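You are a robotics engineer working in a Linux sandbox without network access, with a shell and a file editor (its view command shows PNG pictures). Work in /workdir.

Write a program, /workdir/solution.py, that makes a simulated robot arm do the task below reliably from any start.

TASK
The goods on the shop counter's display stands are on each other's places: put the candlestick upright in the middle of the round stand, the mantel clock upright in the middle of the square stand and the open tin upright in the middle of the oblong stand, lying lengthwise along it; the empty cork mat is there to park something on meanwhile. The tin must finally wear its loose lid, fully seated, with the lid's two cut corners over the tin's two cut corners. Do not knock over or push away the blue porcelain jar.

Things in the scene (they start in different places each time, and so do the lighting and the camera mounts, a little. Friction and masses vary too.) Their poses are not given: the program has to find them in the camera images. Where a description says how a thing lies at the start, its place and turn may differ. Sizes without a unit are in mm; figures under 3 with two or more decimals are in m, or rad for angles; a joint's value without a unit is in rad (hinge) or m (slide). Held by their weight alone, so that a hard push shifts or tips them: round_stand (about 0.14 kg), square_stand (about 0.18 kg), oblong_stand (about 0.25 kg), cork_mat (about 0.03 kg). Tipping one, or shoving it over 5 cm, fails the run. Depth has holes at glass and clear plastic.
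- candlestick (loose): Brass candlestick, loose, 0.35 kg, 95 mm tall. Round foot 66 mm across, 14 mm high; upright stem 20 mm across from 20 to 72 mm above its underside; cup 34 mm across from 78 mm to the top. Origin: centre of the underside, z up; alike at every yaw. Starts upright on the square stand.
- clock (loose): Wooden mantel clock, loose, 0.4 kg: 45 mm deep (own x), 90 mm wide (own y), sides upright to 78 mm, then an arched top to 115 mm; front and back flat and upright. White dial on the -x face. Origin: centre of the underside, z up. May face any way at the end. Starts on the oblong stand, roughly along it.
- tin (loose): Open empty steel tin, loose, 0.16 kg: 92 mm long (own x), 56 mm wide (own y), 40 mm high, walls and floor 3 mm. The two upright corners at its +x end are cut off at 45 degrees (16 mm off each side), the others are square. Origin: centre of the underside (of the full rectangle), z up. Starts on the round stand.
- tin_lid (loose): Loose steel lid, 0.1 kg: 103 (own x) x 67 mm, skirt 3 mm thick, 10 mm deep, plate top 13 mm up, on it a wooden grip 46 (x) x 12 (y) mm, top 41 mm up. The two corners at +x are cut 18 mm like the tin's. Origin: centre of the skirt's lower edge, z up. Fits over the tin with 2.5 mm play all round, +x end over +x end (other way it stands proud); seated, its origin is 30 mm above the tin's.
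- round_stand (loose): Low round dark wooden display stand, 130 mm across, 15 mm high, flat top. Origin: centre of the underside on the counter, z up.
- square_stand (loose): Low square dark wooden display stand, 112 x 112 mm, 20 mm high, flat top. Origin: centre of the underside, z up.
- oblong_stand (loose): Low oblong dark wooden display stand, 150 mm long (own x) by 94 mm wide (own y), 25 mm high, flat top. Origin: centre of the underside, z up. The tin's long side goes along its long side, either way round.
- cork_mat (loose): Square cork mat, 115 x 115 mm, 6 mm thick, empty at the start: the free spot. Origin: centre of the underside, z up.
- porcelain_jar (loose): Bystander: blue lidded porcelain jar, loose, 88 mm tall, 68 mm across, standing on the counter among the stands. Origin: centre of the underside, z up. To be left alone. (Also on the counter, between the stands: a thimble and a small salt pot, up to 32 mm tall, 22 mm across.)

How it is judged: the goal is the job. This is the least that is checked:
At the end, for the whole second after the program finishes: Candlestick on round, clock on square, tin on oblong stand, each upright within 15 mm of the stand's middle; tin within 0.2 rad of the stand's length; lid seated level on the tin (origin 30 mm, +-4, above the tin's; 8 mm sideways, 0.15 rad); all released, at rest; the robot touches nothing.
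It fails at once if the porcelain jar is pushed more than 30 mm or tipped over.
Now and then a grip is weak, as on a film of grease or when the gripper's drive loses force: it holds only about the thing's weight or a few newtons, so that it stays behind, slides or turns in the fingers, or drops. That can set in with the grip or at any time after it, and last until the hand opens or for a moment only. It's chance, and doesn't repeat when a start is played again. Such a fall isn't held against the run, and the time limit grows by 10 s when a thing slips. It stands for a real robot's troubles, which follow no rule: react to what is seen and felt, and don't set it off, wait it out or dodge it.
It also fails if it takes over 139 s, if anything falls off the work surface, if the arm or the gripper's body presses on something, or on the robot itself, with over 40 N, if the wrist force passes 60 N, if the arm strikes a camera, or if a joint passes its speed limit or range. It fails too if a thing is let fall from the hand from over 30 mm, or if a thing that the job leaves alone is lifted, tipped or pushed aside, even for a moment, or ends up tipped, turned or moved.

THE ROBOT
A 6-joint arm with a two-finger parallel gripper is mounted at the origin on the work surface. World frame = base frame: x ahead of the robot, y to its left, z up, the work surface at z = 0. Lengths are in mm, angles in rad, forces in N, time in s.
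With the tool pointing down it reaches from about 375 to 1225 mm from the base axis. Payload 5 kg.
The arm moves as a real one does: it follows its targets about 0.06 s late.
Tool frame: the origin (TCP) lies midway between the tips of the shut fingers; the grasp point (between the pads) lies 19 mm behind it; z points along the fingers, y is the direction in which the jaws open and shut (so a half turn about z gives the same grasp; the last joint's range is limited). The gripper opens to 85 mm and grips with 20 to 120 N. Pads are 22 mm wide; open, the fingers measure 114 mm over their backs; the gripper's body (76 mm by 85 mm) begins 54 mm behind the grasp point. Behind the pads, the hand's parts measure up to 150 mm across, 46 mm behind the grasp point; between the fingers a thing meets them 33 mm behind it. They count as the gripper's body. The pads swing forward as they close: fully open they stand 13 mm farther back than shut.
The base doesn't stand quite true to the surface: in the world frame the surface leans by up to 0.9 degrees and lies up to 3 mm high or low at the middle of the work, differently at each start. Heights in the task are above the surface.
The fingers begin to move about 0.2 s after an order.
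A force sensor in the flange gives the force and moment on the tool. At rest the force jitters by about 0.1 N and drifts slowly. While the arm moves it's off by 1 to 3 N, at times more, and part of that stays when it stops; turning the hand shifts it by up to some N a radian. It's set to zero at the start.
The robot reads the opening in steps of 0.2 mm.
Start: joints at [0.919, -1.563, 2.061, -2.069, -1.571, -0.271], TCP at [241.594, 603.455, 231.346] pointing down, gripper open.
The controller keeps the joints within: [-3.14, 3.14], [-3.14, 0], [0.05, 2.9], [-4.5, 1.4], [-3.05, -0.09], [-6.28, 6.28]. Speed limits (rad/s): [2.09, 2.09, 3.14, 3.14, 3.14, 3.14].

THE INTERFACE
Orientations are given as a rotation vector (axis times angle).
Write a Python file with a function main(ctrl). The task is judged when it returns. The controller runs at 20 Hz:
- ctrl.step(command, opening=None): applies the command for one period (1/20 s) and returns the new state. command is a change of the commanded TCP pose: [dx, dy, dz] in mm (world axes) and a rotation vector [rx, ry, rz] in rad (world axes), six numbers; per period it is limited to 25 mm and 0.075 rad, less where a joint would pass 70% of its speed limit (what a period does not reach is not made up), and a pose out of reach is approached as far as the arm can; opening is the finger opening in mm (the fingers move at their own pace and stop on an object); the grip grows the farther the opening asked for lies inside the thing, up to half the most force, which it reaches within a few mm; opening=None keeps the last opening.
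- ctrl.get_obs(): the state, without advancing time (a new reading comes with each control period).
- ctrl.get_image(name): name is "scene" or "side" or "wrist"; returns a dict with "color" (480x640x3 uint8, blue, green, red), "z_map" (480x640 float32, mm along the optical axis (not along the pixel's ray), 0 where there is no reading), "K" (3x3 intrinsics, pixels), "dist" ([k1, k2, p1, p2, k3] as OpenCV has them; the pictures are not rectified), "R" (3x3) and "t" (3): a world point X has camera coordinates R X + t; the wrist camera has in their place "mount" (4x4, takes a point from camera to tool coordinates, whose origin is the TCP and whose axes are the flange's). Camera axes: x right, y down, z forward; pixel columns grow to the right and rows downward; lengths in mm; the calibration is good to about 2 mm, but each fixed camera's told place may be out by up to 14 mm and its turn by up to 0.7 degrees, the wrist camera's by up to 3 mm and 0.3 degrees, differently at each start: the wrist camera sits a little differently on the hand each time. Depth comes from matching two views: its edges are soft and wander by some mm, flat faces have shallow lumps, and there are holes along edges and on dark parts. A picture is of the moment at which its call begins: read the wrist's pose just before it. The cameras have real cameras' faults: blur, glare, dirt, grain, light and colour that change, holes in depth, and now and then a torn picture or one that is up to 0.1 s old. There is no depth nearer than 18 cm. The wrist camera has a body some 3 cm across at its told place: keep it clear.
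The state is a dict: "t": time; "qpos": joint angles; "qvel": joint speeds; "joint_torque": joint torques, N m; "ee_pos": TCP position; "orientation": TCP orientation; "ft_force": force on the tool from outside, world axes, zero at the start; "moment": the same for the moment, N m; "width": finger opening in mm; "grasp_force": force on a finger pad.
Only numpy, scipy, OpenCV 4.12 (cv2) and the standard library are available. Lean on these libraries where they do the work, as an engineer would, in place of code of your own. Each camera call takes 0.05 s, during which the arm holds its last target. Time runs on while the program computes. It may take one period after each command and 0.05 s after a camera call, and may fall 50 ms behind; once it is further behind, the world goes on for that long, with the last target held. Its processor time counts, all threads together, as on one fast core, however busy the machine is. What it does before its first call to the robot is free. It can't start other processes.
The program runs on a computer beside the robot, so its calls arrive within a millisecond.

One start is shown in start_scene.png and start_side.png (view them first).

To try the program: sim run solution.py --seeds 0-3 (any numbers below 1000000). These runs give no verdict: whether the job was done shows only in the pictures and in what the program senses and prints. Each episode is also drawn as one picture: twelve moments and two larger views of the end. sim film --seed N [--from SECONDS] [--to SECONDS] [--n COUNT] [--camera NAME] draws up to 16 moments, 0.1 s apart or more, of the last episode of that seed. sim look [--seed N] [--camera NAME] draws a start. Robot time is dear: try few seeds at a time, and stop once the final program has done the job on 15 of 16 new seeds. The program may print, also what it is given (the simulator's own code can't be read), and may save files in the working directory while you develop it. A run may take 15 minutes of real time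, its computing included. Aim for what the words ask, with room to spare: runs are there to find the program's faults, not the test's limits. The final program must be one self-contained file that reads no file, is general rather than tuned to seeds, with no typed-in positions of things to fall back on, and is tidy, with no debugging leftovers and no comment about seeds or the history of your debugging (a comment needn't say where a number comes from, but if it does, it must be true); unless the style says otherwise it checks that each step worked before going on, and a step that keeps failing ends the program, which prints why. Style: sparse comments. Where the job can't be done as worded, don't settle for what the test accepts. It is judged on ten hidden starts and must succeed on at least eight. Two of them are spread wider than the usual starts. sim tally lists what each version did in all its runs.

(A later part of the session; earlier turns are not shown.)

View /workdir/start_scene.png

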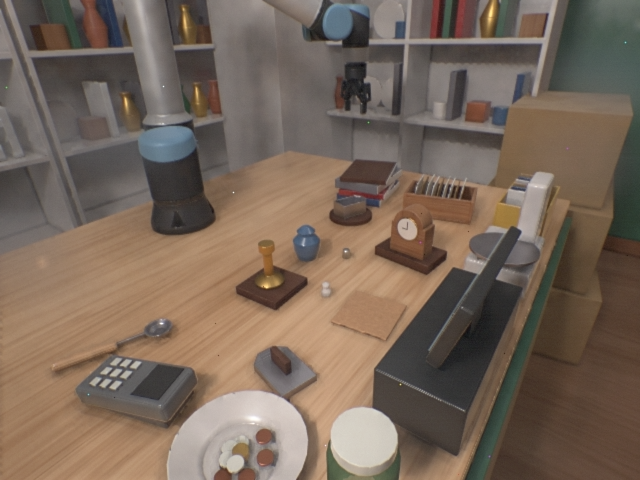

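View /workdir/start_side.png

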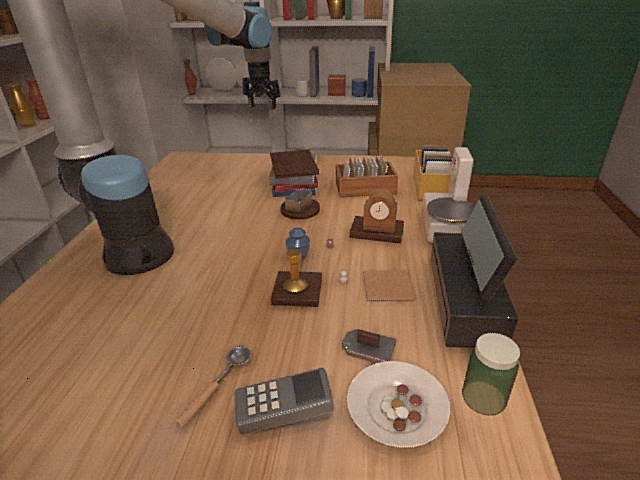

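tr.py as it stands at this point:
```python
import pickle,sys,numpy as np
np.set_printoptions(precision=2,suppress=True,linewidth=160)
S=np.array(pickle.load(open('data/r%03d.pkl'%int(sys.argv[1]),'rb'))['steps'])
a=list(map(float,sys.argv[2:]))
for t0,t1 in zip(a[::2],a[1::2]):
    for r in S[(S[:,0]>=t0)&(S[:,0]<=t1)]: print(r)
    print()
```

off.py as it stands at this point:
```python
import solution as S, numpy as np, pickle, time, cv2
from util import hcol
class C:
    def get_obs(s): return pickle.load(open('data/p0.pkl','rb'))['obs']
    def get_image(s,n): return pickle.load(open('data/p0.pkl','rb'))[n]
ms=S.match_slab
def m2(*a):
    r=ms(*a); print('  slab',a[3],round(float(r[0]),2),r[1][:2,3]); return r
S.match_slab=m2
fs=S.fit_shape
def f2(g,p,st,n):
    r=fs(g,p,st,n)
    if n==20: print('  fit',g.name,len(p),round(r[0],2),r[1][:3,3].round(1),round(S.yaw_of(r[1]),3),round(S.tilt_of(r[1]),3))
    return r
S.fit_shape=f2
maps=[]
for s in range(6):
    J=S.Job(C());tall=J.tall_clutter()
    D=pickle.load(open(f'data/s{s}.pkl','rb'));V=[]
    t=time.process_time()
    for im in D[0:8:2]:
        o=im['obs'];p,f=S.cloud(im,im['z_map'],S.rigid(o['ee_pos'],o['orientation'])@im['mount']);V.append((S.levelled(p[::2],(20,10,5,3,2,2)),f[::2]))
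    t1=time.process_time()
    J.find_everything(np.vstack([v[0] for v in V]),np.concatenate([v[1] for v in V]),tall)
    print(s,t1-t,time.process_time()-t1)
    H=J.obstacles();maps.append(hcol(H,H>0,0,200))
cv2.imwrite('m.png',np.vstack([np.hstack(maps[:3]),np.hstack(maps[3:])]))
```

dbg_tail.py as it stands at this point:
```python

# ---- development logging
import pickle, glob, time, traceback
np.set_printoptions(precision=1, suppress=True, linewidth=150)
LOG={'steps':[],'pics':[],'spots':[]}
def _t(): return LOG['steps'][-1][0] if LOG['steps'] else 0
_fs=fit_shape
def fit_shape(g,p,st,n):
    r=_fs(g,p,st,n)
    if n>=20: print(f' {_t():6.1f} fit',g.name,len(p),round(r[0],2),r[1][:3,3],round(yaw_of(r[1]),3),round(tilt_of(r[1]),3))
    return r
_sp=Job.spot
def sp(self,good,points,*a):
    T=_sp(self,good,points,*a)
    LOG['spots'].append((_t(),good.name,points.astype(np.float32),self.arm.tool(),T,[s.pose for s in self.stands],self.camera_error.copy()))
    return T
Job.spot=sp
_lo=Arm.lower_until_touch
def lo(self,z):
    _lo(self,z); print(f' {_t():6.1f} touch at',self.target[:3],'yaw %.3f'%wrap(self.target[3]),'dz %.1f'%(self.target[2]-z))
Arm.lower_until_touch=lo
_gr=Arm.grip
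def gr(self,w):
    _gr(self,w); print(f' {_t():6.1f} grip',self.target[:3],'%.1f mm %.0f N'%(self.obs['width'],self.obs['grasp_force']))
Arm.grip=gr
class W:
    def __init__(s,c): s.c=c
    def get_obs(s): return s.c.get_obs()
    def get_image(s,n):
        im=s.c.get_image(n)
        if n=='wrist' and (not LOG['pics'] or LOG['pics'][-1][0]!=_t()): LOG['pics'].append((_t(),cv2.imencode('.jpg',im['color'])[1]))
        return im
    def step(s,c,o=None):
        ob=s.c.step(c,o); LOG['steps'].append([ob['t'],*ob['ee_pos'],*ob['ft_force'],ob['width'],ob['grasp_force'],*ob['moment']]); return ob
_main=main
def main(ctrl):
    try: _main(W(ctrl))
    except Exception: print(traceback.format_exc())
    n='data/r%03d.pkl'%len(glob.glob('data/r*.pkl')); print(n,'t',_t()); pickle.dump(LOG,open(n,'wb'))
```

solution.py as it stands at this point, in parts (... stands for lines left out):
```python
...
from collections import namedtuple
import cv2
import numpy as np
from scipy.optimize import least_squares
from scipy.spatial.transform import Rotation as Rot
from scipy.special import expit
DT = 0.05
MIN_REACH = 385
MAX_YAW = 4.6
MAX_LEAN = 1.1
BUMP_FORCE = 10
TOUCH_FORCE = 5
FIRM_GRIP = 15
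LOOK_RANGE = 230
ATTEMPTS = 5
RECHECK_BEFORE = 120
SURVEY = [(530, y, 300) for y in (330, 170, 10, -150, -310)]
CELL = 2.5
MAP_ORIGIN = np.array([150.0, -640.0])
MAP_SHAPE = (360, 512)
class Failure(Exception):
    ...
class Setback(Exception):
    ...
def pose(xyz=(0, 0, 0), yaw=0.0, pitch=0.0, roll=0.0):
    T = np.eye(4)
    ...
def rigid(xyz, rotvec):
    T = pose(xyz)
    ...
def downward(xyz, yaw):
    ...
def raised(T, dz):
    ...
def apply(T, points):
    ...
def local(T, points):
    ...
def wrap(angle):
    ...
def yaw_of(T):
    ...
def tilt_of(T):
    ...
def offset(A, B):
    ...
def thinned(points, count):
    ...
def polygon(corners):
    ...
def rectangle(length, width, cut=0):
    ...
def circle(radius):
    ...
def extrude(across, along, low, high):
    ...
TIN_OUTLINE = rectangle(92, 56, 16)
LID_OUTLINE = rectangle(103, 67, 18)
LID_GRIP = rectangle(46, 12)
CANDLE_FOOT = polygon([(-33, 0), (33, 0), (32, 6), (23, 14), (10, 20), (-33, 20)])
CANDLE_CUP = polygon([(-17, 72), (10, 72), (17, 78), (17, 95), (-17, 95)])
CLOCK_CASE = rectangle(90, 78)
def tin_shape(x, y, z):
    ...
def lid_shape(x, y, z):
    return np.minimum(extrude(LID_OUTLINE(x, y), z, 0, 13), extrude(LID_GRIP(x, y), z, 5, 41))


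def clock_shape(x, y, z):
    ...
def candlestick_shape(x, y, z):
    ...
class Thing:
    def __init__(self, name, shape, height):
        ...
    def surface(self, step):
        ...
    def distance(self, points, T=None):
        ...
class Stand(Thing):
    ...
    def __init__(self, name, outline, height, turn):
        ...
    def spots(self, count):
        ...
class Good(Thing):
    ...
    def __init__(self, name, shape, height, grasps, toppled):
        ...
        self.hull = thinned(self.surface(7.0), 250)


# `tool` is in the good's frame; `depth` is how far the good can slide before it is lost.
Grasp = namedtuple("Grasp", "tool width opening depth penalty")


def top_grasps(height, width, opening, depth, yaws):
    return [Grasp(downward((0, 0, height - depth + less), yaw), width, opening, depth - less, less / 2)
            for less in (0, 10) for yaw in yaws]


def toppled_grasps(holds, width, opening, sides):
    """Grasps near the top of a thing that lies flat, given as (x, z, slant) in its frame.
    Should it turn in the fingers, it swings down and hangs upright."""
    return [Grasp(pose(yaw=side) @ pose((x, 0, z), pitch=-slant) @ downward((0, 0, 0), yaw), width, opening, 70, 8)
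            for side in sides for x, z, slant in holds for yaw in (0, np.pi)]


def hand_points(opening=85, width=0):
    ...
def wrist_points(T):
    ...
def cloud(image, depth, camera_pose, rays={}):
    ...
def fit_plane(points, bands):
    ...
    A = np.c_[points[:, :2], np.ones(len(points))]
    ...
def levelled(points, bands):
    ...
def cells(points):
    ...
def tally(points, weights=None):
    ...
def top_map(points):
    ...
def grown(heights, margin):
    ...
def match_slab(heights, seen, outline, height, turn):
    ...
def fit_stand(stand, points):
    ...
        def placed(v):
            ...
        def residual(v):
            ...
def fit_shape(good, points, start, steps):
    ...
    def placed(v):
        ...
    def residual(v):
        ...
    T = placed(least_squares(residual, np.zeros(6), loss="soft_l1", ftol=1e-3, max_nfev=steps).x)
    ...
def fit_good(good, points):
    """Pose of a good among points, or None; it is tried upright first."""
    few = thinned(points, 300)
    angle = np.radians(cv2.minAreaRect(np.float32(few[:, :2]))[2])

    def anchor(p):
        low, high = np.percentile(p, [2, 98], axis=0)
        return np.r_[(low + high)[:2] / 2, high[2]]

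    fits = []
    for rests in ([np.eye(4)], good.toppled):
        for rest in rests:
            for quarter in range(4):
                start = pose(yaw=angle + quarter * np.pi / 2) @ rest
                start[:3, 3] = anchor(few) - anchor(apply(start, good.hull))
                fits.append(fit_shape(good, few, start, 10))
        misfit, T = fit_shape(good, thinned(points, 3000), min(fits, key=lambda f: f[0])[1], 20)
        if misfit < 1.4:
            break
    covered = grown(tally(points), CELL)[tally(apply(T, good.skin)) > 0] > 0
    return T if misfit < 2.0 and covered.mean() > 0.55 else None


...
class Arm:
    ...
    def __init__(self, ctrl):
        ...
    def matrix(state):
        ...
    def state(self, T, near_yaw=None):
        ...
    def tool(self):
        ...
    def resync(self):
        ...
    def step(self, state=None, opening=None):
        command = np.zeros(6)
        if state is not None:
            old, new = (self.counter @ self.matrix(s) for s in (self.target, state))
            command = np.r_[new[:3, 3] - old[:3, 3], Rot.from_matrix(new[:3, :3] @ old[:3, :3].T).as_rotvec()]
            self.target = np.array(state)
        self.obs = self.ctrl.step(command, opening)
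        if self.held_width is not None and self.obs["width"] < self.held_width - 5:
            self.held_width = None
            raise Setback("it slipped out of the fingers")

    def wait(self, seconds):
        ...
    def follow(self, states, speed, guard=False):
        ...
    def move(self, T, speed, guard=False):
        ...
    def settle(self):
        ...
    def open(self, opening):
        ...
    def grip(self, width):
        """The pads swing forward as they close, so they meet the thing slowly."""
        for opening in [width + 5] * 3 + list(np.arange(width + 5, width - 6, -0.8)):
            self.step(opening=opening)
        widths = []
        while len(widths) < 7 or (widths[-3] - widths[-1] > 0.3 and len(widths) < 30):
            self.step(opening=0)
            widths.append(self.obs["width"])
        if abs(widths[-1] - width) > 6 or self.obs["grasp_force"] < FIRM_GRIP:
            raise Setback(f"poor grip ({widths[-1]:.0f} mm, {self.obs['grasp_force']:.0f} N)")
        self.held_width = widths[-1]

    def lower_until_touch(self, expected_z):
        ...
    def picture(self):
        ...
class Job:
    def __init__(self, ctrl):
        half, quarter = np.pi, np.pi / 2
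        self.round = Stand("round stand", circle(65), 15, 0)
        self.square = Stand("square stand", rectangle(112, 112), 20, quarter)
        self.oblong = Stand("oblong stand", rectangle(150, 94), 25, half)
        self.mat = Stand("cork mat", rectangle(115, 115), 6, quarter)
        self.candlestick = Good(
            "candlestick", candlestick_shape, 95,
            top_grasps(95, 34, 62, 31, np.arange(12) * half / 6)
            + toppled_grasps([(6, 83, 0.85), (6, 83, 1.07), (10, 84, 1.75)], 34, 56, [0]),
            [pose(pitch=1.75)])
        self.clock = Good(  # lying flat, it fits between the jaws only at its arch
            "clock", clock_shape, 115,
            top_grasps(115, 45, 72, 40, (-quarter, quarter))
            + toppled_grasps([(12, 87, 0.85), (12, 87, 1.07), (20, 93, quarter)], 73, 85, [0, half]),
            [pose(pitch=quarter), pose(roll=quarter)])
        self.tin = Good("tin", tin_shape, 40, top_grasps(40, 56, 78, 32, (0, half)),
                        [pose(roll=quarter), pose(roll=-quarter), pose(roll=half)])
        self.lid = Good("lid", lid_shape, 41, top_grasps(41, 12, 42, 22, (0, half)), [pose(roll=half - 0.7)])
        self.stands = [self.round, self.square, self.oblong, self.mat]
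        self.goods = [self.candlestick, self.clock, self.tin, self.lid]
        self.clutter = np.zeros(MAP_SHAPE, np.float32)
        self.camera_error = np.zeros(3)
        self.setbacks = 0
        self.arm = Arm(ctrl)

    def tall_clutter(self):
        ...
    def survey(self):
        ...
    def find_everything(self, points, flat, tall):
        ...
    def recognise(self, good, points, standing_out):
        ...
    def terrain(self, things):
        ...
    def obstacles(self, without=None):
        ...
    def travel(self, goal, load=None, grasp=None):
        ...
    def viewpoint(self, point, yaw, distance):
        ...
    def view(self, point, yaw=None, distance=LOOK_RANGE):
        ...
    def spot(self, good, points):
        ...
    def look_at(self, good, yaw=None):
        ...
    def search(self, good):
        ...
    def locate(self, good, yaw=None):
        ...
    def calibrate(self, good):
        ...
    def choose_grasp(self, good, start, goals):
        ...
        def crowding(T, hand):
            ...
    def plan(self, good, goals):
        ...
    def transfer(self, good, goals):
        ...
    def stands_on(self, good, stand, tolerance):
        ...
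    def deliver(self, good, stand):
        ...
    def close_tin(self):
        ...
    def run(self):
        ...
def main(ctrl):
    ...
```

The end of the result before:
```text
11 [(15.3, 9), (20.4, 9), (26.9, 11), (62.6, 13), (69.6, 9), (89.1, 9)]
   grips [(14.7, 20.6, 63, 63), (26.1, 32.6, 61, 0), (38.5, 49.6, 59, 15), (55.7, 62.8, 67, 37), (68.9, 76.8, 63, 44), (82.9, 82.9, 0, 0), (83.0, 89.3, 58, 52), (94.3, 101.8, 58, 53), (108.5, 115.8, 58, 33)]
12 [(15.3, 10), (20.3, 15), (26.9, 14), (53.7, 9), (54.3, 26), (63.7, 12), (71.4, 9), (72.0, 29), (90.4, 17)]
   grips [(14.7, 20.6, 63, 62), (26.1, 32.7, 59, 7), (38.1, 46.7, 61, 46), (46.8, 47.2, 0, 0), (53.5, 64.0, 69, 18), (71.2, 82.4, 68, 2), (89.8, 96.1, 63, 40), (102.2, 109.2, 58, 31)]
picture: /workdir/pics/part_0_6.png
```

```bash
cd /workdir; cat > rs.py <<'E'
import solution as S, numpy as np, pickle,sys
from solution import *
np.set_printoptions(precision=1,suppress=True)
class C:
    def get_obs(s): return pickle.load(open('data/p0.pkl','rb'))['obs']
J=S.Job(C())
fs=S.fit_shape
def f2(g,p,st,n):
    r=fs(g,p,st,n); print('  ',n,len(p),round(r[0],2),st[:3,3],r[1][:3,3],r[1][:3,2]*10); return r
S.fit_shape=f2
L=pickle.load(open('data/r012.pkl','rb'))
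for t,name,pts,tool,T,st,ce in L['spots']:
    if 65<t<66:
        for s,p in zip(J.stands,st): s.pose=p
        J.goods=[J.clock]; print(t); J.spot(J.clock,pts.astype(float))
E
python3 rs.py
```

```text
65.5833
   10 300 4.84 [524.9  29.9 -47.6] [530.3 -35.8 -15.7] [-0.4  6.2  7.8]
   10 300 4.65 [525.   30.9 -47.6] [485.   85.    6.2] [ 3.1 -7.9  5.3]
   10 300 4.84 [524.   31.  -47.6] [529.9 -35.3 -16.2] [-0.4  6.2  7.9]
   10 300 4.56 [523.9  30.  -47.6] [486.9  86.5   6.2] [ 3.  -8.   5.3]
   20 3000 1.22 [486.9  86.5   6.2] [503.   76.2  43.9] [ 3.5 -9.4 -0.1]
```

```bash
cd /workdir; python3 - <<'E'
s=open('solution.py').read()
def rep(a,b):
    global s
    assert a in s,a; s=s.replace(a,b)
rep('''        misfit, T = fit_shape(good, thinned(points, 3000), min(fits, key=lambda f: f[0])[1], 20)
        if misfit < 1.4:
''','''        fits.sort(key=lambda fit: fit[0])
        misfit, T = min((fit_shape(good, many, T, 20) for _, T in fits[:2]), key=lambda fit: fit[0])
        if misfit < 1.4 and tilt_of(T) < 0.3:
''')
rep("    few = thinned(points, 300)\n","    few, many = thinned(points, 300), thinned(points, 3000)\n")
open('solution.py','w').write(s)
E
cat > rs.py <<'E'
import solution as S, numpy as np, pickle,sys,glob
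from solution import *
np.set_printoptions(precision=1,suppress=True)
class C:
    def get_obs(s): return pickle.load(open('data/p0.pkl','rb'))['obs']
J=S.Job(C());G={g.name:g for g in J.goods}
fs=S.fit_shape;R=[]
def f2(g,p,st,n):
    r=fs(g,p,st,n); R.append((n,round(float(r[0]),2),round(float(yaw_of(r[1])),1))); return r
S.fit_shape=f2
for f in sorted(glob.glob('data/r*.pkl'))[5:13]:
  L=pickle.load(open(f,'rb'))
  tin=None
  for t,name,pts,tool,T,st,ce in L['spots']:
    if name=='tin': J.tin.pose=T
    if name=='lid' or (name=='tin' and 45<t) or (name=='clock' and tilt_of(T)>1):
        for s,p in zip(J.stands,st): s.pose=p
        J.goods=[G[name],J.tin]; R.clear(); T=J.spot(G[name],pts.astype(float)); print(f[-7:-4],name,[r[1] for r in R if r[0]==10],[r[1:] for r in R if r[0]==20],T[:3,3])
E
python3 rs.py
```

```text
005 tin [0.74, 2.65, 0.98, 3.06] [(0.62, -0.0), (0.93, 3.1)] [708.5 -16.    6.1]
005 tin [2.91, 1.0, 2.95, 0.71] [(0.67, -0.2), (0.98, 2.9)] [423.5 254.2  25.1]
005 lid [0.47, 2.34, 0.62, 2.12] [(0.5, 0.0), (0.64, -3.1)] [ 507.4 -286.7    0.1]
005 lid [2.55, 0.87, 2.57, 0.78] [(0.78, -0.2), (0.9, 2.9)] [423.9 254.3  55. ]
006 tin [2.81, 0.97, 2.7, 0.71] [(0.66, -0.7), (0.97, 2.4)] [506.5 248.8   6.1]
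006 tin [3.11, 1.07, 2.81, 0.78] [(0.63, -0.2), (0.94, 2.9)] [567.7  35.9  24.9]
006 lid [0.63, 1.71, 0.48, 1.71] [(0.49, -1.7), (0.64, 1.5)] [706.7 -72.6  -0. ]
006 lid [0.89, 0.9, 1.13, 0.79] [(0.77, -0.2), (0.77, -0.2)] [567.1  35.8  54.6]
007 tin [0.62, 2.6, 1.07, 2.98] [(0.62, 0.2), (0.9, -3.0)] [ 673.8 -228.6    6.1]
007 tin [2.8, 0.79, 2.8, 0.65] [(0.65, -0.2), (0.95, 2.9)] [653.2  19.5  25. ]
007 lid [0.71, 2.47, 0.51, 2.42] [(0.47, -2.1), (0.63, 1.0)] [379.8 232.8   0. ]
007 lid [1.0, 0.92, 2.59, 0.84] [(0.79, -0.2), (0.91, 2.9)] [653.8  19.3  54.8]
008 tin [2.61, 0.92, 2.44, 0.71] [(0.65, -0.2), (0.96, 3.0)] [ 416.2 -106.     6.1]
008 tin [2.72, 0.98, 3.05, 0.63] [(0.65, -0.2), (0.94, 3.0)] [ 416.5 -105.9    6.1]
008 tin [0.62, 2.44, 0.86, 2.46] [(0.65, 0.3), (0.96, -2.8)] [ 681.3 -120.8   25.1]
008 lid [0.45, 1.01, 0.56, 1.6] [(0.48, 0.1), (0.64, -3.1)] [569.6 242.9   0.1]
008 lid [0.74, 2.46, 0.88, 2.46] [(0.77, 0.3), (0.93, -2.8)] [ 682.  -120.4   54.9]
010 clock [4.65, 2.68, 4.74, 2.28, 1.43, 0.93, 1.45, 1.2, 3.45, 3.56, 3.52, 3.75] [(0.94, -1.8), (0.94, 1.4), (0.94, 1.4), (1.27, 1.3)] [391.  229.3  22.6]
010 clock [4.57, 4.43, 4.79, 4.43, 1.37, 0.96, 1.39, 1.28, 3.43, 3.79, 3.38, 3.46] [(0.99, 1.5), (0.99, -1.7), (0.99, 1.5), (1.25, 1.3)] [391.  229.8  22.6]
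011 tin [2.61, 1.03, 2.82, 0.75] [(0.64, 0.0), (0.96, 3.1)] [708.4 -16.    6.1]
011 tin [2.94, 1.0, 3.12, 0.72] [(0.66, -0.2), (0.96, 2.9)] [423.5 254.2  25.1]
011 lid [0.49, 0.6, 0.58, 1.02] [(0.48, 0.0), (0.63, -3.1)] [ 507.5 -286.7    0.1]
011 lid [1.12, 0.93, 1.15, 0.77] [(0.73, -0.3), (0.86, 2.9)] [429.5 253.1  59.4]
011 lid [2.47, 0.88, 2.56, 0.76] [(0.81, -0.2), (0.94, 2.9)] [429.6 253.   59.4]
011 lid [0.52, 1.12, 0.7, 0.85] [(0.48, 0.0), (0.62, -3.1)] [707.1 -17.    6.1]
011 tin [2.9, 0.99, 2.92, 0.68] [(0.65, -0.3), (0.99, 2.9)] [423.7 254.3  25.1]
011 lid [1.61, 0.94, 1.81, 0.83] [(0.77, -0.2), (0.9, 2.9)] [423.6 254.5  55. ]
012 clock [4.78, 3.72, 4.79, 4.76, 1.46, 0.96, 1.51, 1.24, 3.45, 3.81, 3.53, 3.89] [(0.94, 1.5), (0.94, -1.6), (0.95, 1.5), (1.3, 1.4)] [391.2 229.4  22.5]
012 clock [4.67, 4.56, 4.68, 4.37, 1.38, 0.98, 1.47, 1.17, 3.5, 3.39, 3.41, 3.51] [(0.97, -1.7), (0.97, 1.5), (0.97, 1.4), (1.27, 1.2)] [390.2 229.9  22.5]
012 clock [4.84, 4.65, 4.84, 4.56, 0.84, 1.28, 1.09, 1.34, 3.66, 3.49, 3.48, 3.51] [(1.22, 1.4), (1.22, -1.7), (0.95, 1.6), (1.19, 1.7)] [523.5 -24.6  42.4]
012 clock [4.67, 4.47, 4.76, 4.93, 1.4, 0.92, 1.38, 1.2, 3.51, 3.58, 3.47, 3.71] [(0.93, 1.6), (3.51, -0.0), (0.93, 1.6), (1.2, 1.4)] [523.9 -23.8  42.4]
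012 clock [4.44, 4.94, 4.75, 4.79, 1.43, 0.93, 1.45, 1.23, 3.53, 3.67, 3.54, 3.68] [(1.23, -1.5), (1.23, 1.7), (0.97, 1.5), (1.22, 1.4)] [523.1 -23.6  42.4]
012 clock [4.41, 4.78, 4.38, 4.77, 0.93, 1.39, 1.17, 1.42, 3.58, 3.51, 3.54, 3.54] [(0.91, -1.5), (0.91, 1.6), (0.91, 1.6), (1.19, 1.6)] [523.2 -23.3  42.5]
012 clock [4.66, 4.72, 4.38, 4.71, 1.39, 0.89, 1.38, 1.15, 3.47, 3.77, 3.44, 3.7] [(3.51, 3.1), (1.24, -1.4), (0.97, 1.6), (1.25, 1.5)] [523.4 -23.5  42.5]
012 tin [2.89, 0.85, 3.14, 0.63] [(0.61, -0.2), (0.91, 3.0)] [ 416.2 -106.6    6.1]
012 tin [0.69, 2.65, 0.95, 2.88] [(0.68, 0.3), (0.96, -2.8)] [ 681.1 -121.4   25.1]
012 lid [0.43, 0.59, 0.6, 1.44] [(0.48, 0.1), (0.48, 0.1)] [570.  242.1   0.1]
012 lid [0.71, 2.41, 0.82, 1.18] [(0.78, 0.3), (0.91, -2.8)] [ 680.6 -122.2   54.9]
```

```bash
cd /workdir; python3 - <<'E'
s=open('solution.py').read()
def between(a,b,new):
    global s
    i=s.index(a); j=s.index(b,i) if b else len(s); s=s[:i]+new+s[j:]
def rep(a,b):
    global s
    assert a in s,a; s=s.replace(a,b)
between("def top_grasps","def toppled_grasps",'''def top_grasps(height, width, opening, depth, yaws, x=0, penalty=0):
    return [Grasp(downward((x, 0, height - depth + less), yaw), width, opening, depth - less, penalty + less / 2)
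            for less in (0, 8) for yaw in yaws]


''')
between("        self.tin = Good","        self.stands = [",'''        self.tin = Good(  # where the hand has no room beside it, it is taken by its end wall
            "tin", tin_shape, 40,
            top_grasps(40, 56, 78, 32, (0, half))
            + top_grasps(40, 3, 26, 28, (-quarter, quarter), x=-44.5, penalty=12),
            [pose(roll=quarter), pose(roll=-quarter), pose(roll=half)])
        self.lid = Good(
            "lid", lid_shape, 41,
            top_grasps(41, 12, 42, 22, (0, half)) + top_grasps(41, 46, 68, 24, (-quarter, quarter), penalty=8),
            [pose(roll=half - 0.7)])
''')
rep('self.obs["width"] < self.held_width - 5:','self.obs["width"] < max(self.held_width - 5, self.held_width / 3):')
rep("np.arange(width + 5, width - 6, -0.8)","np.arange(width + 5, max(width - 6, 0), -0.8)")
open('solution.py','w').write(s)
E
cat >> dbg_tail.py <<'E'
_pl=Job.plan
def pl(self,good,goals):
    r=_pl(self,good,goals)
    if r[0].penalty: print('   fallback grasp',r[0][1:])
    return r
Job.plan=pl
E
cat >> inj_tail.py <<'E'
if PLAN.get('alt'):
    _in=Job.__init__
    def ini(self,c):
        _in(self,c)
        for g in (self.tin,self.lid): g.grasps=g.grasps[4:]
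    Job.__init__=ini
E
. ./inj.sh; inj 7 "{'alt':1,'candlestick':'drop'}" 85 > a.txt & inj 8 "{'clock':'drop','lid':'drop'}" 80 > b.txt; wait; grep -v ' 5\.[23] fit' a.txt b.txt -h
```

```text
seed 7: ran (82.27 s, 1.52 s of it while the program computed)
  peaks (forces smoothed over 0.04 s; joint_speed as a share of its limit): {'wrist_N': 8.05, 'joint_speed': 0.46}
  printed:
        8.5 fit tin 3000 0.63 [671.8 234.6  15. ] -0.709 0.002
        8.5 fit tin 3000 0.93 [669.2 236.8  15. ] 2.429 0.001
       11.3 fit tin 3000 0.66 [674.4 235.8  15. ] -0.702 0.002
       11.3 fit tin 3000 0.95 [671.9 237.9  15. ] 2.431 0.002
       11.9 fit tin 3000 0.66 [673.  235.4  15. ] -0.711 0.001
       11.9 fit tin 3000 0.96 [670.5 237.5  15. ] 2.426 0.002
       fallback grasp (3, 26, 28, 12.0)
       15.7 grip [639.3 264.4  27. ] 1.8 mm 60 N
       20.6 touch at [472.1 277.2  18.3] yaw -2.265 dz 0.3
       22.1 fit tin 3000 0.64 [506.6 248.9   6.1] -0.695 0.0
       22.1 fit tin 3000 0.95 [503.9 251.3   6.1] 2.455 0.001
    the tin is on the cork mat
       24.1 fit candlestick 3000 0.99 [ 548.2 -235.6   19.6] 1.778 0.005
       24.1 fit candlestick 3000 0.99 [ 548.2 -235.6   19.6] -2.937 0.005
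    INJECT candlestick drop
       27.6 grip [ 548.4 -235.3   83.6] 32.0 mm 59 N
    candlestick: it slipped out of the fingers
       33.1 fit candlestick 3000 0.98 [672.5 194.9  14.5] -2.608 0.02
       33.1 fit candlestick 3000 0.98 [672.5 194.9  14.5] 0.533 0.02
       33.8 fit candlestick 3000 1.15 [672.1 193.5  14.6] -0.252 0.006
       33.8 fit candlestick 3000 1.15 [672.1 193.5  14.6] 1.31 0.006
       37.3 grip [672.5 193.6  78.6] 32.0 mm 59 N
       41.5 touch at [671.4 235.7  79.1] yaw -2.095 dz 0.1
       43.1 fit candlestick 3000 1.12 [672.3 235.6  14.6] -1.003 0.014
       43.1 fit candlestick 3000 1.12 [672.3 235.6  14.6] 0.565 0.014
    the candlestick is on the round stand
       44.2 fit clock 3000 0.73 [573.6  25.3  24.3] -1.903 0.004
       44.2 fit clock 3000 0.73 [573.6  25.3  24.3] 1.238 0.004
       48.5 grip [573.4  25.5  99.3] 44.3 mm 61 N
       55.0 touch at [ 554.5 -227.8   94.3] yaw -2.849 dz -0.7
       56.9 fit clock 3000 0.71 [ 554.3 -228.2   19.3] -1.273 0.004
       56.9 fit clock 3000 0.71 [ 554.3 -228.2   19.3] 1.868 0.004
    the clock is on the square stand
       58.8 fit tin 3000 0.66 [506.6 248.9   6.1] -0.695 0.001
       58.8 fit tin 3000 0.94 [503.9 251.2   6.1] 2.456 0.001
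       fallback grasp (3, 26, 28, 12.0)
       62.2 grip [472.5 277.4  18.1] 1.8 mm 60 N
       67.3 touch at [524.1  44.9  36.7] yaw -1.763 dz -0.3
       68.9 fit tin 3000 0.68 [568.2  36.1  25. ] -0.191 0.002
       68.9 fit tin 3000 0.98 [564.7  36.9  25. ] 2.947 0.002
    the tin is on the oblong stand
       69.9 fit lid 3000 0.5 [707.1 -72.3   0. ] -1.682 0.002
       69.9 fit lid 3000 0.64 [707.5 -69.9   0. ] 1.471 0.002
       fallback grasp (46, 68, 24, 8.0)
       74.1 grip [707.1 -72.3  17. ] 44.5 mm 61 N
       79.2 touch at [568.2  36.1  72.6] yaw -1.762 dz 0.6
       80.8 fit lid 3000 0.83 [569.1  36.4  54.6] -0.189 0.001
       80.8 fit lid 3000 0.96 [566.   36.9  54.7] 2.955 0.002
    the lid is seated
    done
    data/r013.pkl t 80.7583
seed 7 drawn, picture: /workdir/pics/film_21_7.png
1 run
seed 8: ran (78.6 s, 2.35 s of it while the program computed)
  peaks (forces smoothed over 0.04 s; joint_speed as a share of its limit): {'wrist_N': 8.15, 'joint_speed': 0.47}
  printed:
        7.3 fit tin 3000 0.64 [ 501.9 -233.4   15. ] 0.377 0.002
        7.3 fit tin 3000 0.94 [ 498.6 -234.7   15.1] -2.755 0.002
       10.3 fit tin 3000 0.64 [ 504.5 -232.9   15.1] 0.369 0.002
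       10.3 fit tin 3000 0.95 [ 501.4 -234.1   15.1] -2.772 0.002
       10.9 fit tin 3000 0.63 [ 503.2 -233.1   15. ] 0.369 0.003
       10.9 fit tin 3000 0.94 [ 500.1 -234.4   15.1] -2.775 0.003
       14.6 grip [ 503.3 -233.1   23. ] 55.1 mm 63 N
       20.0 touch at [ 673.7 -228.8   14.1] yaw -2.989 dz 0.1
       21.6 fit tin 3000 0.65 [ 673.8 -228.7    6.1] 0.158 0.001
       21.6 fit tin 3000 0.95 [ 670.2 -229.3    6.1] -2.989 0.002
    the tin is on the cork mat
       22.8 fit candlestick 3000 0.96 [457.7 -64.2  19.9] -0.483 0.016
       22.8 fit candlestick 3000 0.96 [457.7 -64.2  19.9] 2.659 0.016
       26.4 grip [458.7 -64.3  83.8] 32.0 mm 59 N
       31.4 touch at [ 505.1 -234.7   79.2] yaw 3.141 dz 0.2
       33.0 fit candlestick 3000 1.0 [ 504.8 -234.6   14.9] -0.714 0.01
       33.0 fit candlestick 3000 1.0 [ 504.8 -234.6   14.9] -2.284 0.01
    the candlestick is on the round stand
       34.2 fit clock 3000 0.8 [655.7  18.4  24.8] -1.583 0.001
       34.2 fit clock 3000 0.8 [655.7  18.4  24.8] 1.559 0.001
    INJECT clock drop
       37.7 grip [655.8  18.4  99.8] 44.3 mm 61 N
    clock: it slipped out of the fingers
       41.6 fit clock 3000 0.67 [505.3 -52.2  19.8] -1.55 0.005
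       41.6 fit clock 3000 0.67 [505.3 -52.2  19.8] 1.592 0.005
       42.3 fit clock 3000 0.81 [505.5 -52.   19.9] 1.588 0.006
       42.3 fit clock 3000 0.81 [505.5 -52.   19.9] -1.554 0.006
       45.7 grip [505.4 -52.5  94.9] 44.3 mm 61 N
       50.8 touch at [463.5 -59.3  95.4] yaw 3.031 dz 0.4
       52.7 fit clock 3000 0.78 [463.8 -58.3  19.8] 1.454 0.009
       52.7 fit clock 3000 0.78 [463.8 -58.3  19.8] -1.688 0.009
    the clock is on the square stand
       53.9 fit tin 3000 0.61 [ 673.6 -229.     6.1] 0.154 0.002
       53.9 fit tin 3000 0.92 [ 670.1 -229.6    6.1] -2.996 0.003
       57.3 grip [ 673.6 -229.    14.1] 55.1 mm 63 N
       62.8 touch at [653.4  19.   33.8] yaw 2.920 dz 0.8
       64.4 fit tin 3000 0.64 [653.5  19.5  25. ] -0.213 0.003
       64.4 fit tin 3000 0.94 [650.1  20.3  25. ] 2.923 0.004
    the tin is on the oblong stand
       65.8 fit lid 3000 0.48 [379.6 232.7   0. ] -2.097 0.002
       65.8 fit lid 3000 0.63 [381.  235.3   0. ] 1.052 0.002
    INJECT lid drop
       69.9 grip [379.6 232.7  19. ] 10.6 mm 59 N
    lid: it slipped out of the fingers
       74.3 fit lid 877 1.68 [651.6  19.2  33.3] -0.243 0.021
       74.3 fit lid 877 2.53 [649.9  19.8  33.8] 2.862 0.019
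       74.3 fit lid 877 1.68 [651.8  19.3  46.3] -0.244 3.12
       74.3 fit lid 877 1.68 [651.6  19.2  33.3] -0.243 0.021
       74.3 fit lid 500 0.98 [640.4 153.3  -8.3] 0.041 0.982
       74.3 fit lid 500 0.98 [640.4 153.4  -8.3] -3.1 0.983
       74.3 fit lid 500 0.98 [640.4 153.3  -8.3] 0.041 0.982
       74.3 fit lid 500 0.98 [640.4 153.4  -8.3] -3.1 0.983
       75.5 fit lid 3000 1.51 [616.7 145.9  25.6] -0.102 0.773
       75.5 fit lid 3000 1.65 [613.  146.2  25.5] 3.039 0.771
       75.5 fit lid 3000 1.8 [612.4 137.3  35.1] 3.048 2.358
       75.5 fit lid 3000 1.8 [612.2 137.3  35.1] 3.053 2.359
       76.7 fit lid 3000 1.54 [613.7 147.5  25.9] 3.036 0.775
       76.7 fit lid 3000 1.35 [616.1 147.3  26. ] -0.098 0.774
       76.7 fit lid 3000 1.68 [612.7 138.5  35.4] 3.043 2.358
       76.7 fit lid 3000 1.68 [612.7 138.5  35.4] 3.035 2.356
    stopped: there is no way to grip the lid as it lies
    data/r014.pkl t 76.725
seed 8 drawn, picture: /workdir/pics/film_22_8.png
1 run
```

```bash
cd /workdir; python3 - <<'E'
import pickle,cv2,numpy as np
L=pickle.load(open('data/r014.pkl','rb'))
cv2.imwrite('m.png',np.hstack([cv2.imdecode(p[1],1) for p in L['pics'][-3:]]))
E
python3 tr.py 14 71.8 73.2
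```

View /workdir/m.png

```text
[ 71.82 545.91 104.01 107.05   2.73   9.65  -1.72  10.62  58.47   0.01  -0.    -0.02]
[ 71.87 552.74  98.69 107.91   1.12  10.43  -1.41  10.62  58.47   0.01   0.    -0.02]
[ 71.92 559.63  93.31 108.2   -0.22  10.39  -0.98  10.62  58.47  -0.02   0.    -0.03]
[ 71.97 566.58  87.89 108.23   0.15  11.3    0.58  10.62  58.47  -0.01  -0.    -0.05]
[ 72.02 573.48  82.5  108.17  -0.18  12.89  -0.64  10.62  58.47   0.     0.02  -0.04]
[ 72.07 580.43  77.06 108.14  -0.85  11.33  -0.5   10.62  58.47  -0.01  -0.02  -0.04]
[ 72.12 587.36  71.65 108.12  -1.21  11.51   0.45  10.62  58.47  -0.    -0.02  -0.03]
[ 72.17 594.35  66.23 108.12   0.01  10.62   0.61  10.62  58.47   0.01   0.    -0.06]
[ 72.22 601.31  60.83 108.12   0.28  10.59  -0.61  10.62  58.47  -0.     0.    -0.05]
[ 72.27 608.28  55.4  108.12  -0.58  11.25  -2.95  10.62  58.47   0.    -0.02  -0.05]
[ 72.32 615.23  49.99 108.12  -0.62  10.98  -0.98  10.62  58.47  -0.01  -0.01  -0.06]
[ 72.37 622.22  44.57 108.15  -1.86   9.17   2.55  12.96   0.     0.01   0.01  -0.05]
[ 72.42 629.25  39.13 108.2   -2.6    8.56  -0.25  13.14   0.    -0.01  -0.    -0.07]
[ 72.47 636.01  33.88 108.22  -2.15   8.07  -1.22  13.14   0.    -0.05  -0.07  -0.06]
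[ 72.52 641.92  29.3  108.26  -2.75   8.35  -0.67  13.14   0.    -0.06  -0.09  -0.06]
[ 72.57 646.64  25.61 108.33  -2.25   8.98  -0.67  13.14   0.    -0.07  -0.1   -0.07]
[ 72.62 650.15  22.84 108.28  -1.35   9.    -1.09   7.2    0.    -0.06  -0.1   -0.08]
[ 72.67 652.48  21.01 108.23  -1.75   8.36  -0.45   0.72   0.    -0.08  -0.1   -0.07]
[ 72.72 653.7   20.08 108.25  -1.51   8.34  -0.44   0.     0.    -0.07  -0.11  -0.06]
[ 72.77 653.88  19.91 108.21  -2.39   8.7   -0.3    0.     0.    -0.02  -0.03  -0.06]
[ 72.82 653.83  19.95 108.19  -2.63   8.59  -0.35   0.     0.     0.01  -0.    -0.07]
[ 72.87 653.77  20.01 108.18  -2.51   8.69  -0.03   0.     0.     0.01   0.    -0.08]
[ 72.92 653.74  20.04 108.18  -2.53   8.57  -0.03   5.94   0.    -0.    -0.    -0.08]
[ 72.97 653.75  20.04 108.2   -2.64   8.73  -0.04  13.32   0.     0.     0.    -0.06]
[ 73.02 653.74  20.05 108.2   -2.29   8.63  -0.1   20.88   0.     0.     0.    -0.08]
[ 73.07 653.74  20.05 108.21  -2.45   8.67   0.15  28.26   0.     0.    -0.02  -0.07]
[ 73.12 653.75  20.06 108.22  -2.47   8.74  -0.03  35.82   0.     0.01  -0.01  -0.07]
[ 73.17 653.73  20.05 108.21  -2.45   8.69  -0.02  41.58   0.     0.    -0.    -0.07]
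```

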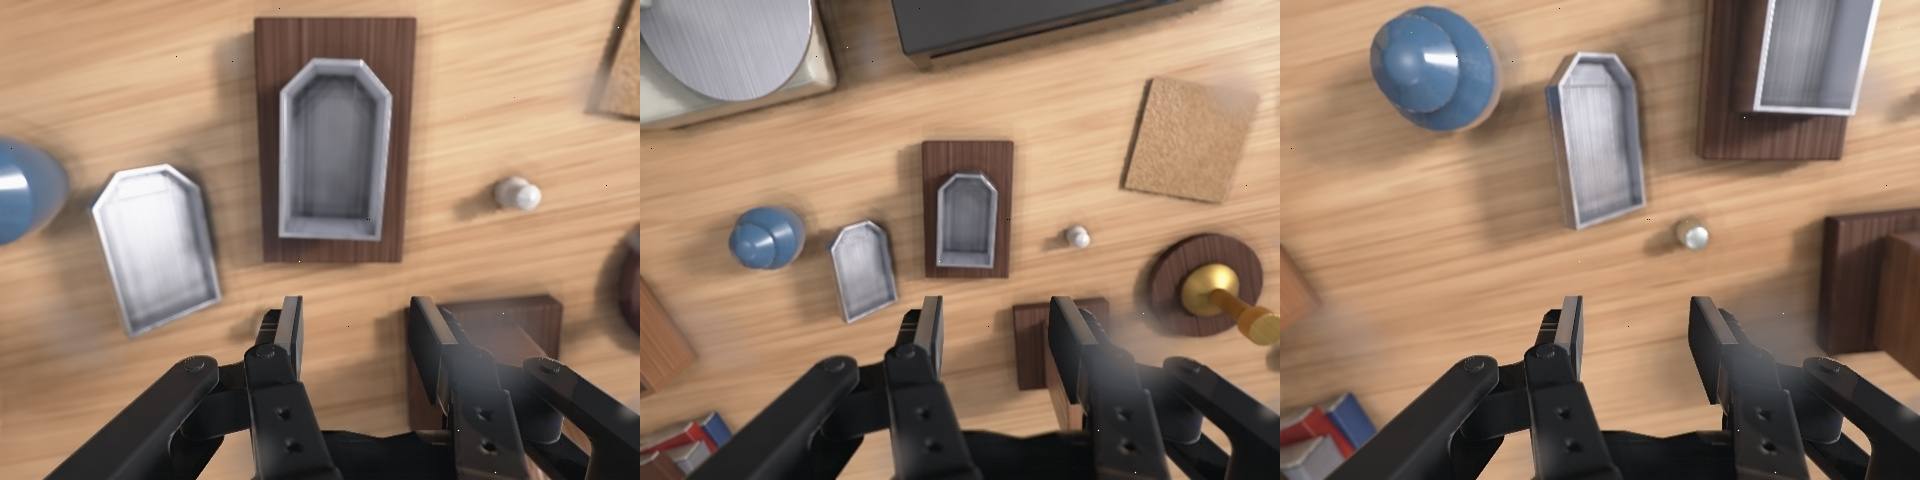

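```bash
cd /workdir; python3 - <<'E'
s=open('solution.py').read()
def rep(a,b):
    global s
    assert a in s,a; s=s.replace(a,b)
rep('''    return np.minimum(extrude(LID_OUTLINE(x, y), z, 0, 13), extrude(LID_GRIP(x, y), z, 5, 41))
''','''    outside = LID_OUTLINE(x, y)
    cap = np.maximum(extrude(outside, z, 0, 13), -np.maximum(outside + 3, z - 10))
    return np.minimum(cap, extrude(LID_GRIP(x, y), z, 10, 41))
''')
rep('''    covered = grown(tally(points), CELL)[tally(apply(T, good.skin)) > 0] > 0
    return T if misfit < 2.0 and covered.mean() > 0.55 else None
''','''    skin = apply(T, good.skin)
    covered = grown(tally(points), CELL)[tally(skin) > 0] > 0
    return T if misfit < 2.0 and covered.mean() > 0.55 and skin[:, 2].min() > -8 else None
''')
rep("pose(roll=half - 0.7)","pose(roll=0.75 * half), pose(roll=-0.75 * half)")
open('solution.py','w').write(s)
E
sed -i 's/\[5:13\]/[0:15]/; s/if name==.lid. or.*/if name=="lid":/; s/,T\[:3,3\])/,None if T is None else (T[:3,3],round(tilt_of(T),3)))/' rs.py; python3 rs.py; python3 off.py | grep 'fit lid'
```

```text
000 lid [0.47, 2.44, 0.61, 2.31] [(0.48, 1.2), (0.62, -1.9)] (array([ 570. , -309.4,    0. ]), np.float64(0.001))
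000 lid [0.98, 0.87, 1.23, 0.75] [(0.78, -0.5), (0.92, 2.7)] (array([369.4, 258.2,  54.9]), np.float64(0.0))
001 lid [0.74, 1.86, 0.49, 2.04] [(0.49, -2.7), (0.65, 0.5)] (array([460.8, -73.2,   0.1]), np.float64(0.001))
001 lid [0.68, 2.04, 0.74, 2.12] [(0.78, 0.0), (0.92, -3.1)] (array([416.9, 209.8,  55.1]), np.float64(0.003))
002 lid [1.49, 0.6, 1.42, 0.41] [(0.47, -0.0), (0.64, -3.1)] (array([629.7, 324.9,   0.1]), np.float64(0.001))
002 lid [0.79, 0.88, 1.07, 0.73] [(0.74, -0.3), (0.74, -0.3)] (array([ 578.8, -276.3,   55.3]), np.float64(0.001))
003 lid [0.53, 2.65, 0.72, 2.66] [(0.49, 1.2), (0.64, -1.9)] (array([704. , -83.3,   0.1]), np.float64(0.001))
003 lid [0.74, 0.96, 0.86, 1.13] [(0.76, 0.0), (0.91, -3.1)] (array([671.1, 178.9,  55.2]), np.float64(0.001))
004 lid [2.12, 0.62, 2.27, 0.48] [(0.47, -0.7), (0.6, 2.4)] (array([ 605.1, -226.8,    0. ]), np.float64(0.002))
004 lid [1.43, 0.93, 1.57, 0.8] [(0.76, -0.0), (0.88, 3.1)] (array([373.5, 259.6,  54.6]), np.float64(0.0))
005 lid [0.47, 2.33, 0.6, 2.18] [(0.49, 0.0), (0.62, -3.1)] (array([ 507.2, -286.7,    0.1]), np.float64(0.0))
005 lid [2.54, 0.86, 2.0, 0.79] [(0.78, -0.2), (0.88, 2.9)] (array([423.8, 254.3,  55. ]), np.float64(0.001))
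006 lid [0.63, 1.6, 0.48, 1.61] [(0.49, -1.7), (0.61, 1.5)] (array([706.6, -72.7,  -0. ]), np.float64(0.001))
006 lid [0.88, 0.87, 0.99, 0.79] [(0.77, -0.2), (0.87, 2.9)] (array([567. ,  35.7,  54.7]), np.float64(0.001))
007 lid [0.68, 2.38, 0.51, 2.34] [(0.47, -2.1), (0.61, 1.0)] (array([379.8, 232.8,   0. ]), np.float64(0.002))
007 lid [1.65, 0.9, 1.57, 0.83] [(0.78, -0.2), (0.88, 3.0)] (array([653.4,  19.2,  54.9]), np.float64(0.001))
008 lid [0.45, 1.5, 0.55, 1.8] [(0.48, 0.1), (0.62, -3.1)] (array([569.7, 242.9,   0.1]), np.float64(0.001))
008 lid [0.74, 2.45, 0.84, 2.26] [(0.77, 0.3), (0.91, -2.8)] (array([ 682.2, -120.5,   54.9]), np.float64(0.002))
011 lid [0.48, 1.15, 0.57, 1.09] [(0.48, 0.0), (0.6, -3.1)] (array([ 507.5, -286.8,    0.1]), np.float64(0.001))
011 lid [1.28, 1.17, 2.04, 1.04] [(0.73, -0.3), (1.13, 2.9)] (array([429.6, 252.9,  59.4]), np.float64(0.112))
011 lid [2.42, 1.13, 2.3, 1.0] [(0.8, -0.2), (0.91, 2.9)] (array([429.8, 252.8,  59.3]), np.float64(0.112))
011 lid [0.52, 0.82, 0.66, 1.2] [(0.48, 0.0), (0.6, -3.1)] (array([707.1, -16.9,   6.1]), np.float64(0.0))
011 lid [1.2, 0.94, 1.92, 0.81] [(0.76, -0.2), (0.87, 2.9)] (array([423.6, 254.5,  55. ]), np.float64(0.0))
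012 lid [0.43, 0.86, 0.56, 1.29] [(0.48, 0.1), (0.59, -3.1)] (array([569.9, 242.1,   0.1]), np.float64(0.002))
012 lid [0.71, 2.38, 0.79, 1.11] [(0.78, 0.3), (0.89, -2.8)] (array([ 680.5, -122.2,   54.9]), np.float64(0.001))
013 lid [0.57, 2.36, 0.47, 2.36] [(0.49, -1.7), (0.61, 1.5)] (array([707.1, -72.1,   0. ]), np.float64(0.002))
013 lid [0.82, 0.87, 0.91, 0.75] [(0.82, -0.2), (0.82, -0.2)] (array([569.6,  36.4,  54.7]), np.float64(0.002))
014 lid [0.58, 2.05, 0.45, 2.16] [(0.48, -2.1), (0.61, 1.0)] (array([379.6, 232.6,   0. ]), np.float64(0.002))
014 lid [4.45, 2.34, 4.7, 1.55, 4.52, 2.46, 4.07, 1.58, 4.05, 2.28, 4.34, 1.7, 1.46, 1.16, 1.53, 1.38, 0.92, 1.17, 0.96, 2.58, 0.9, 3.2, 0.89, 1.07] [(1.55, -0.3), (2.3, 2.9), (1.55, -0.3), (1.56, -0.3), (1.05, 0.4), (0.89, -3.1), (0.81, -3.1), (0.74, 0.0)] None
014 lid [3.85, 3.2, 3.83, 3.26, 4.52, 4.67, 4.4, 4.86, 4.36, 4.67, 4.63, 4.8, 4.31, 4.34, 4.82, 4.9, 4.36, 4.55, 4.52, 5.17, 4.02, 4.83, 4.52, 5.02, 2.77, 3.1, 2.53, 3.19, 2.71, 1.27, 2.57, 4.22, 2.46, 4.12, 2.89, 1.11] [(3.61, 1.8), (3.62, -1.2), (3.61, 1.8), (3.62, -1.2), (4.17, 1.8), (4.17, 1.7), (3.81, 1.5), (4.17, 1.8), (1.54, -0.1), (1.65, 3.0), (1.12, -0.1), (1.33, 3.1)] (array([616.2, 139. ,  32.8]), np.float64(2.356))
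014 lid [2.7, 3.67, 2.68, 3.74, 1.61, 1.16, 2.99, 3.84, 2.83, 2.72, 2.66, 1.0] [(1.76, -0.1), (1.86, 3.0), (0.98, -0.1), (1.13, 3.0)] (array([617.2, 141.6,  34.8]), np.float64(2.344))
  fit lid 3000 0.85 [ 5.698e+02 -3.123e+02  3.000e-01] 1.199 0.01
  fit lid 3000 0.99 [ 5.693e+02 -3.133e+02  3.000e-01] -1.941 0.013
  fit lid 3000 0.9 [ 7.02e+02 -8.60e+01  3.00e-01] 1.211 0.003
  fit lid 3000 1.06 [ 7.011e+02 -8.850e+01  3.000e-01] -1.935 0.003
  fit lid 3000 0.82 [6.315e+02 3.222e+02 3.000e-01] 0.011 0.005
  fit lid 3000 0.97 [6.287e+02 3.220e+02 4.000e-01] -3.095 0.006
  fit lid 3000 0.85 [ 4.596e+02 -7.400e+01  3.000e-01] -2.667 0.007
  fit lid 3000 1.05 [ 4.63e+02 -7.22e+01  4.00e-01] 0.504 0.006
  fit lid 3000 0.85 [ 6.053e+02 -2.269e+02  2.000e-01] -0.755 0.003
  fit lid 3000 1.04 [ 6.030e+02 -2.246e+02  2.000e-01] 2.407 0.006
  fit lid 3000 0.91 [ 5.082e+02 -2.854e+02  4.000e-01] 0.023 0.008
  fit lid 3000 1.05 [ 5.053e+02 -2.855e+02  4.000e-01] -3.116 0.01
```

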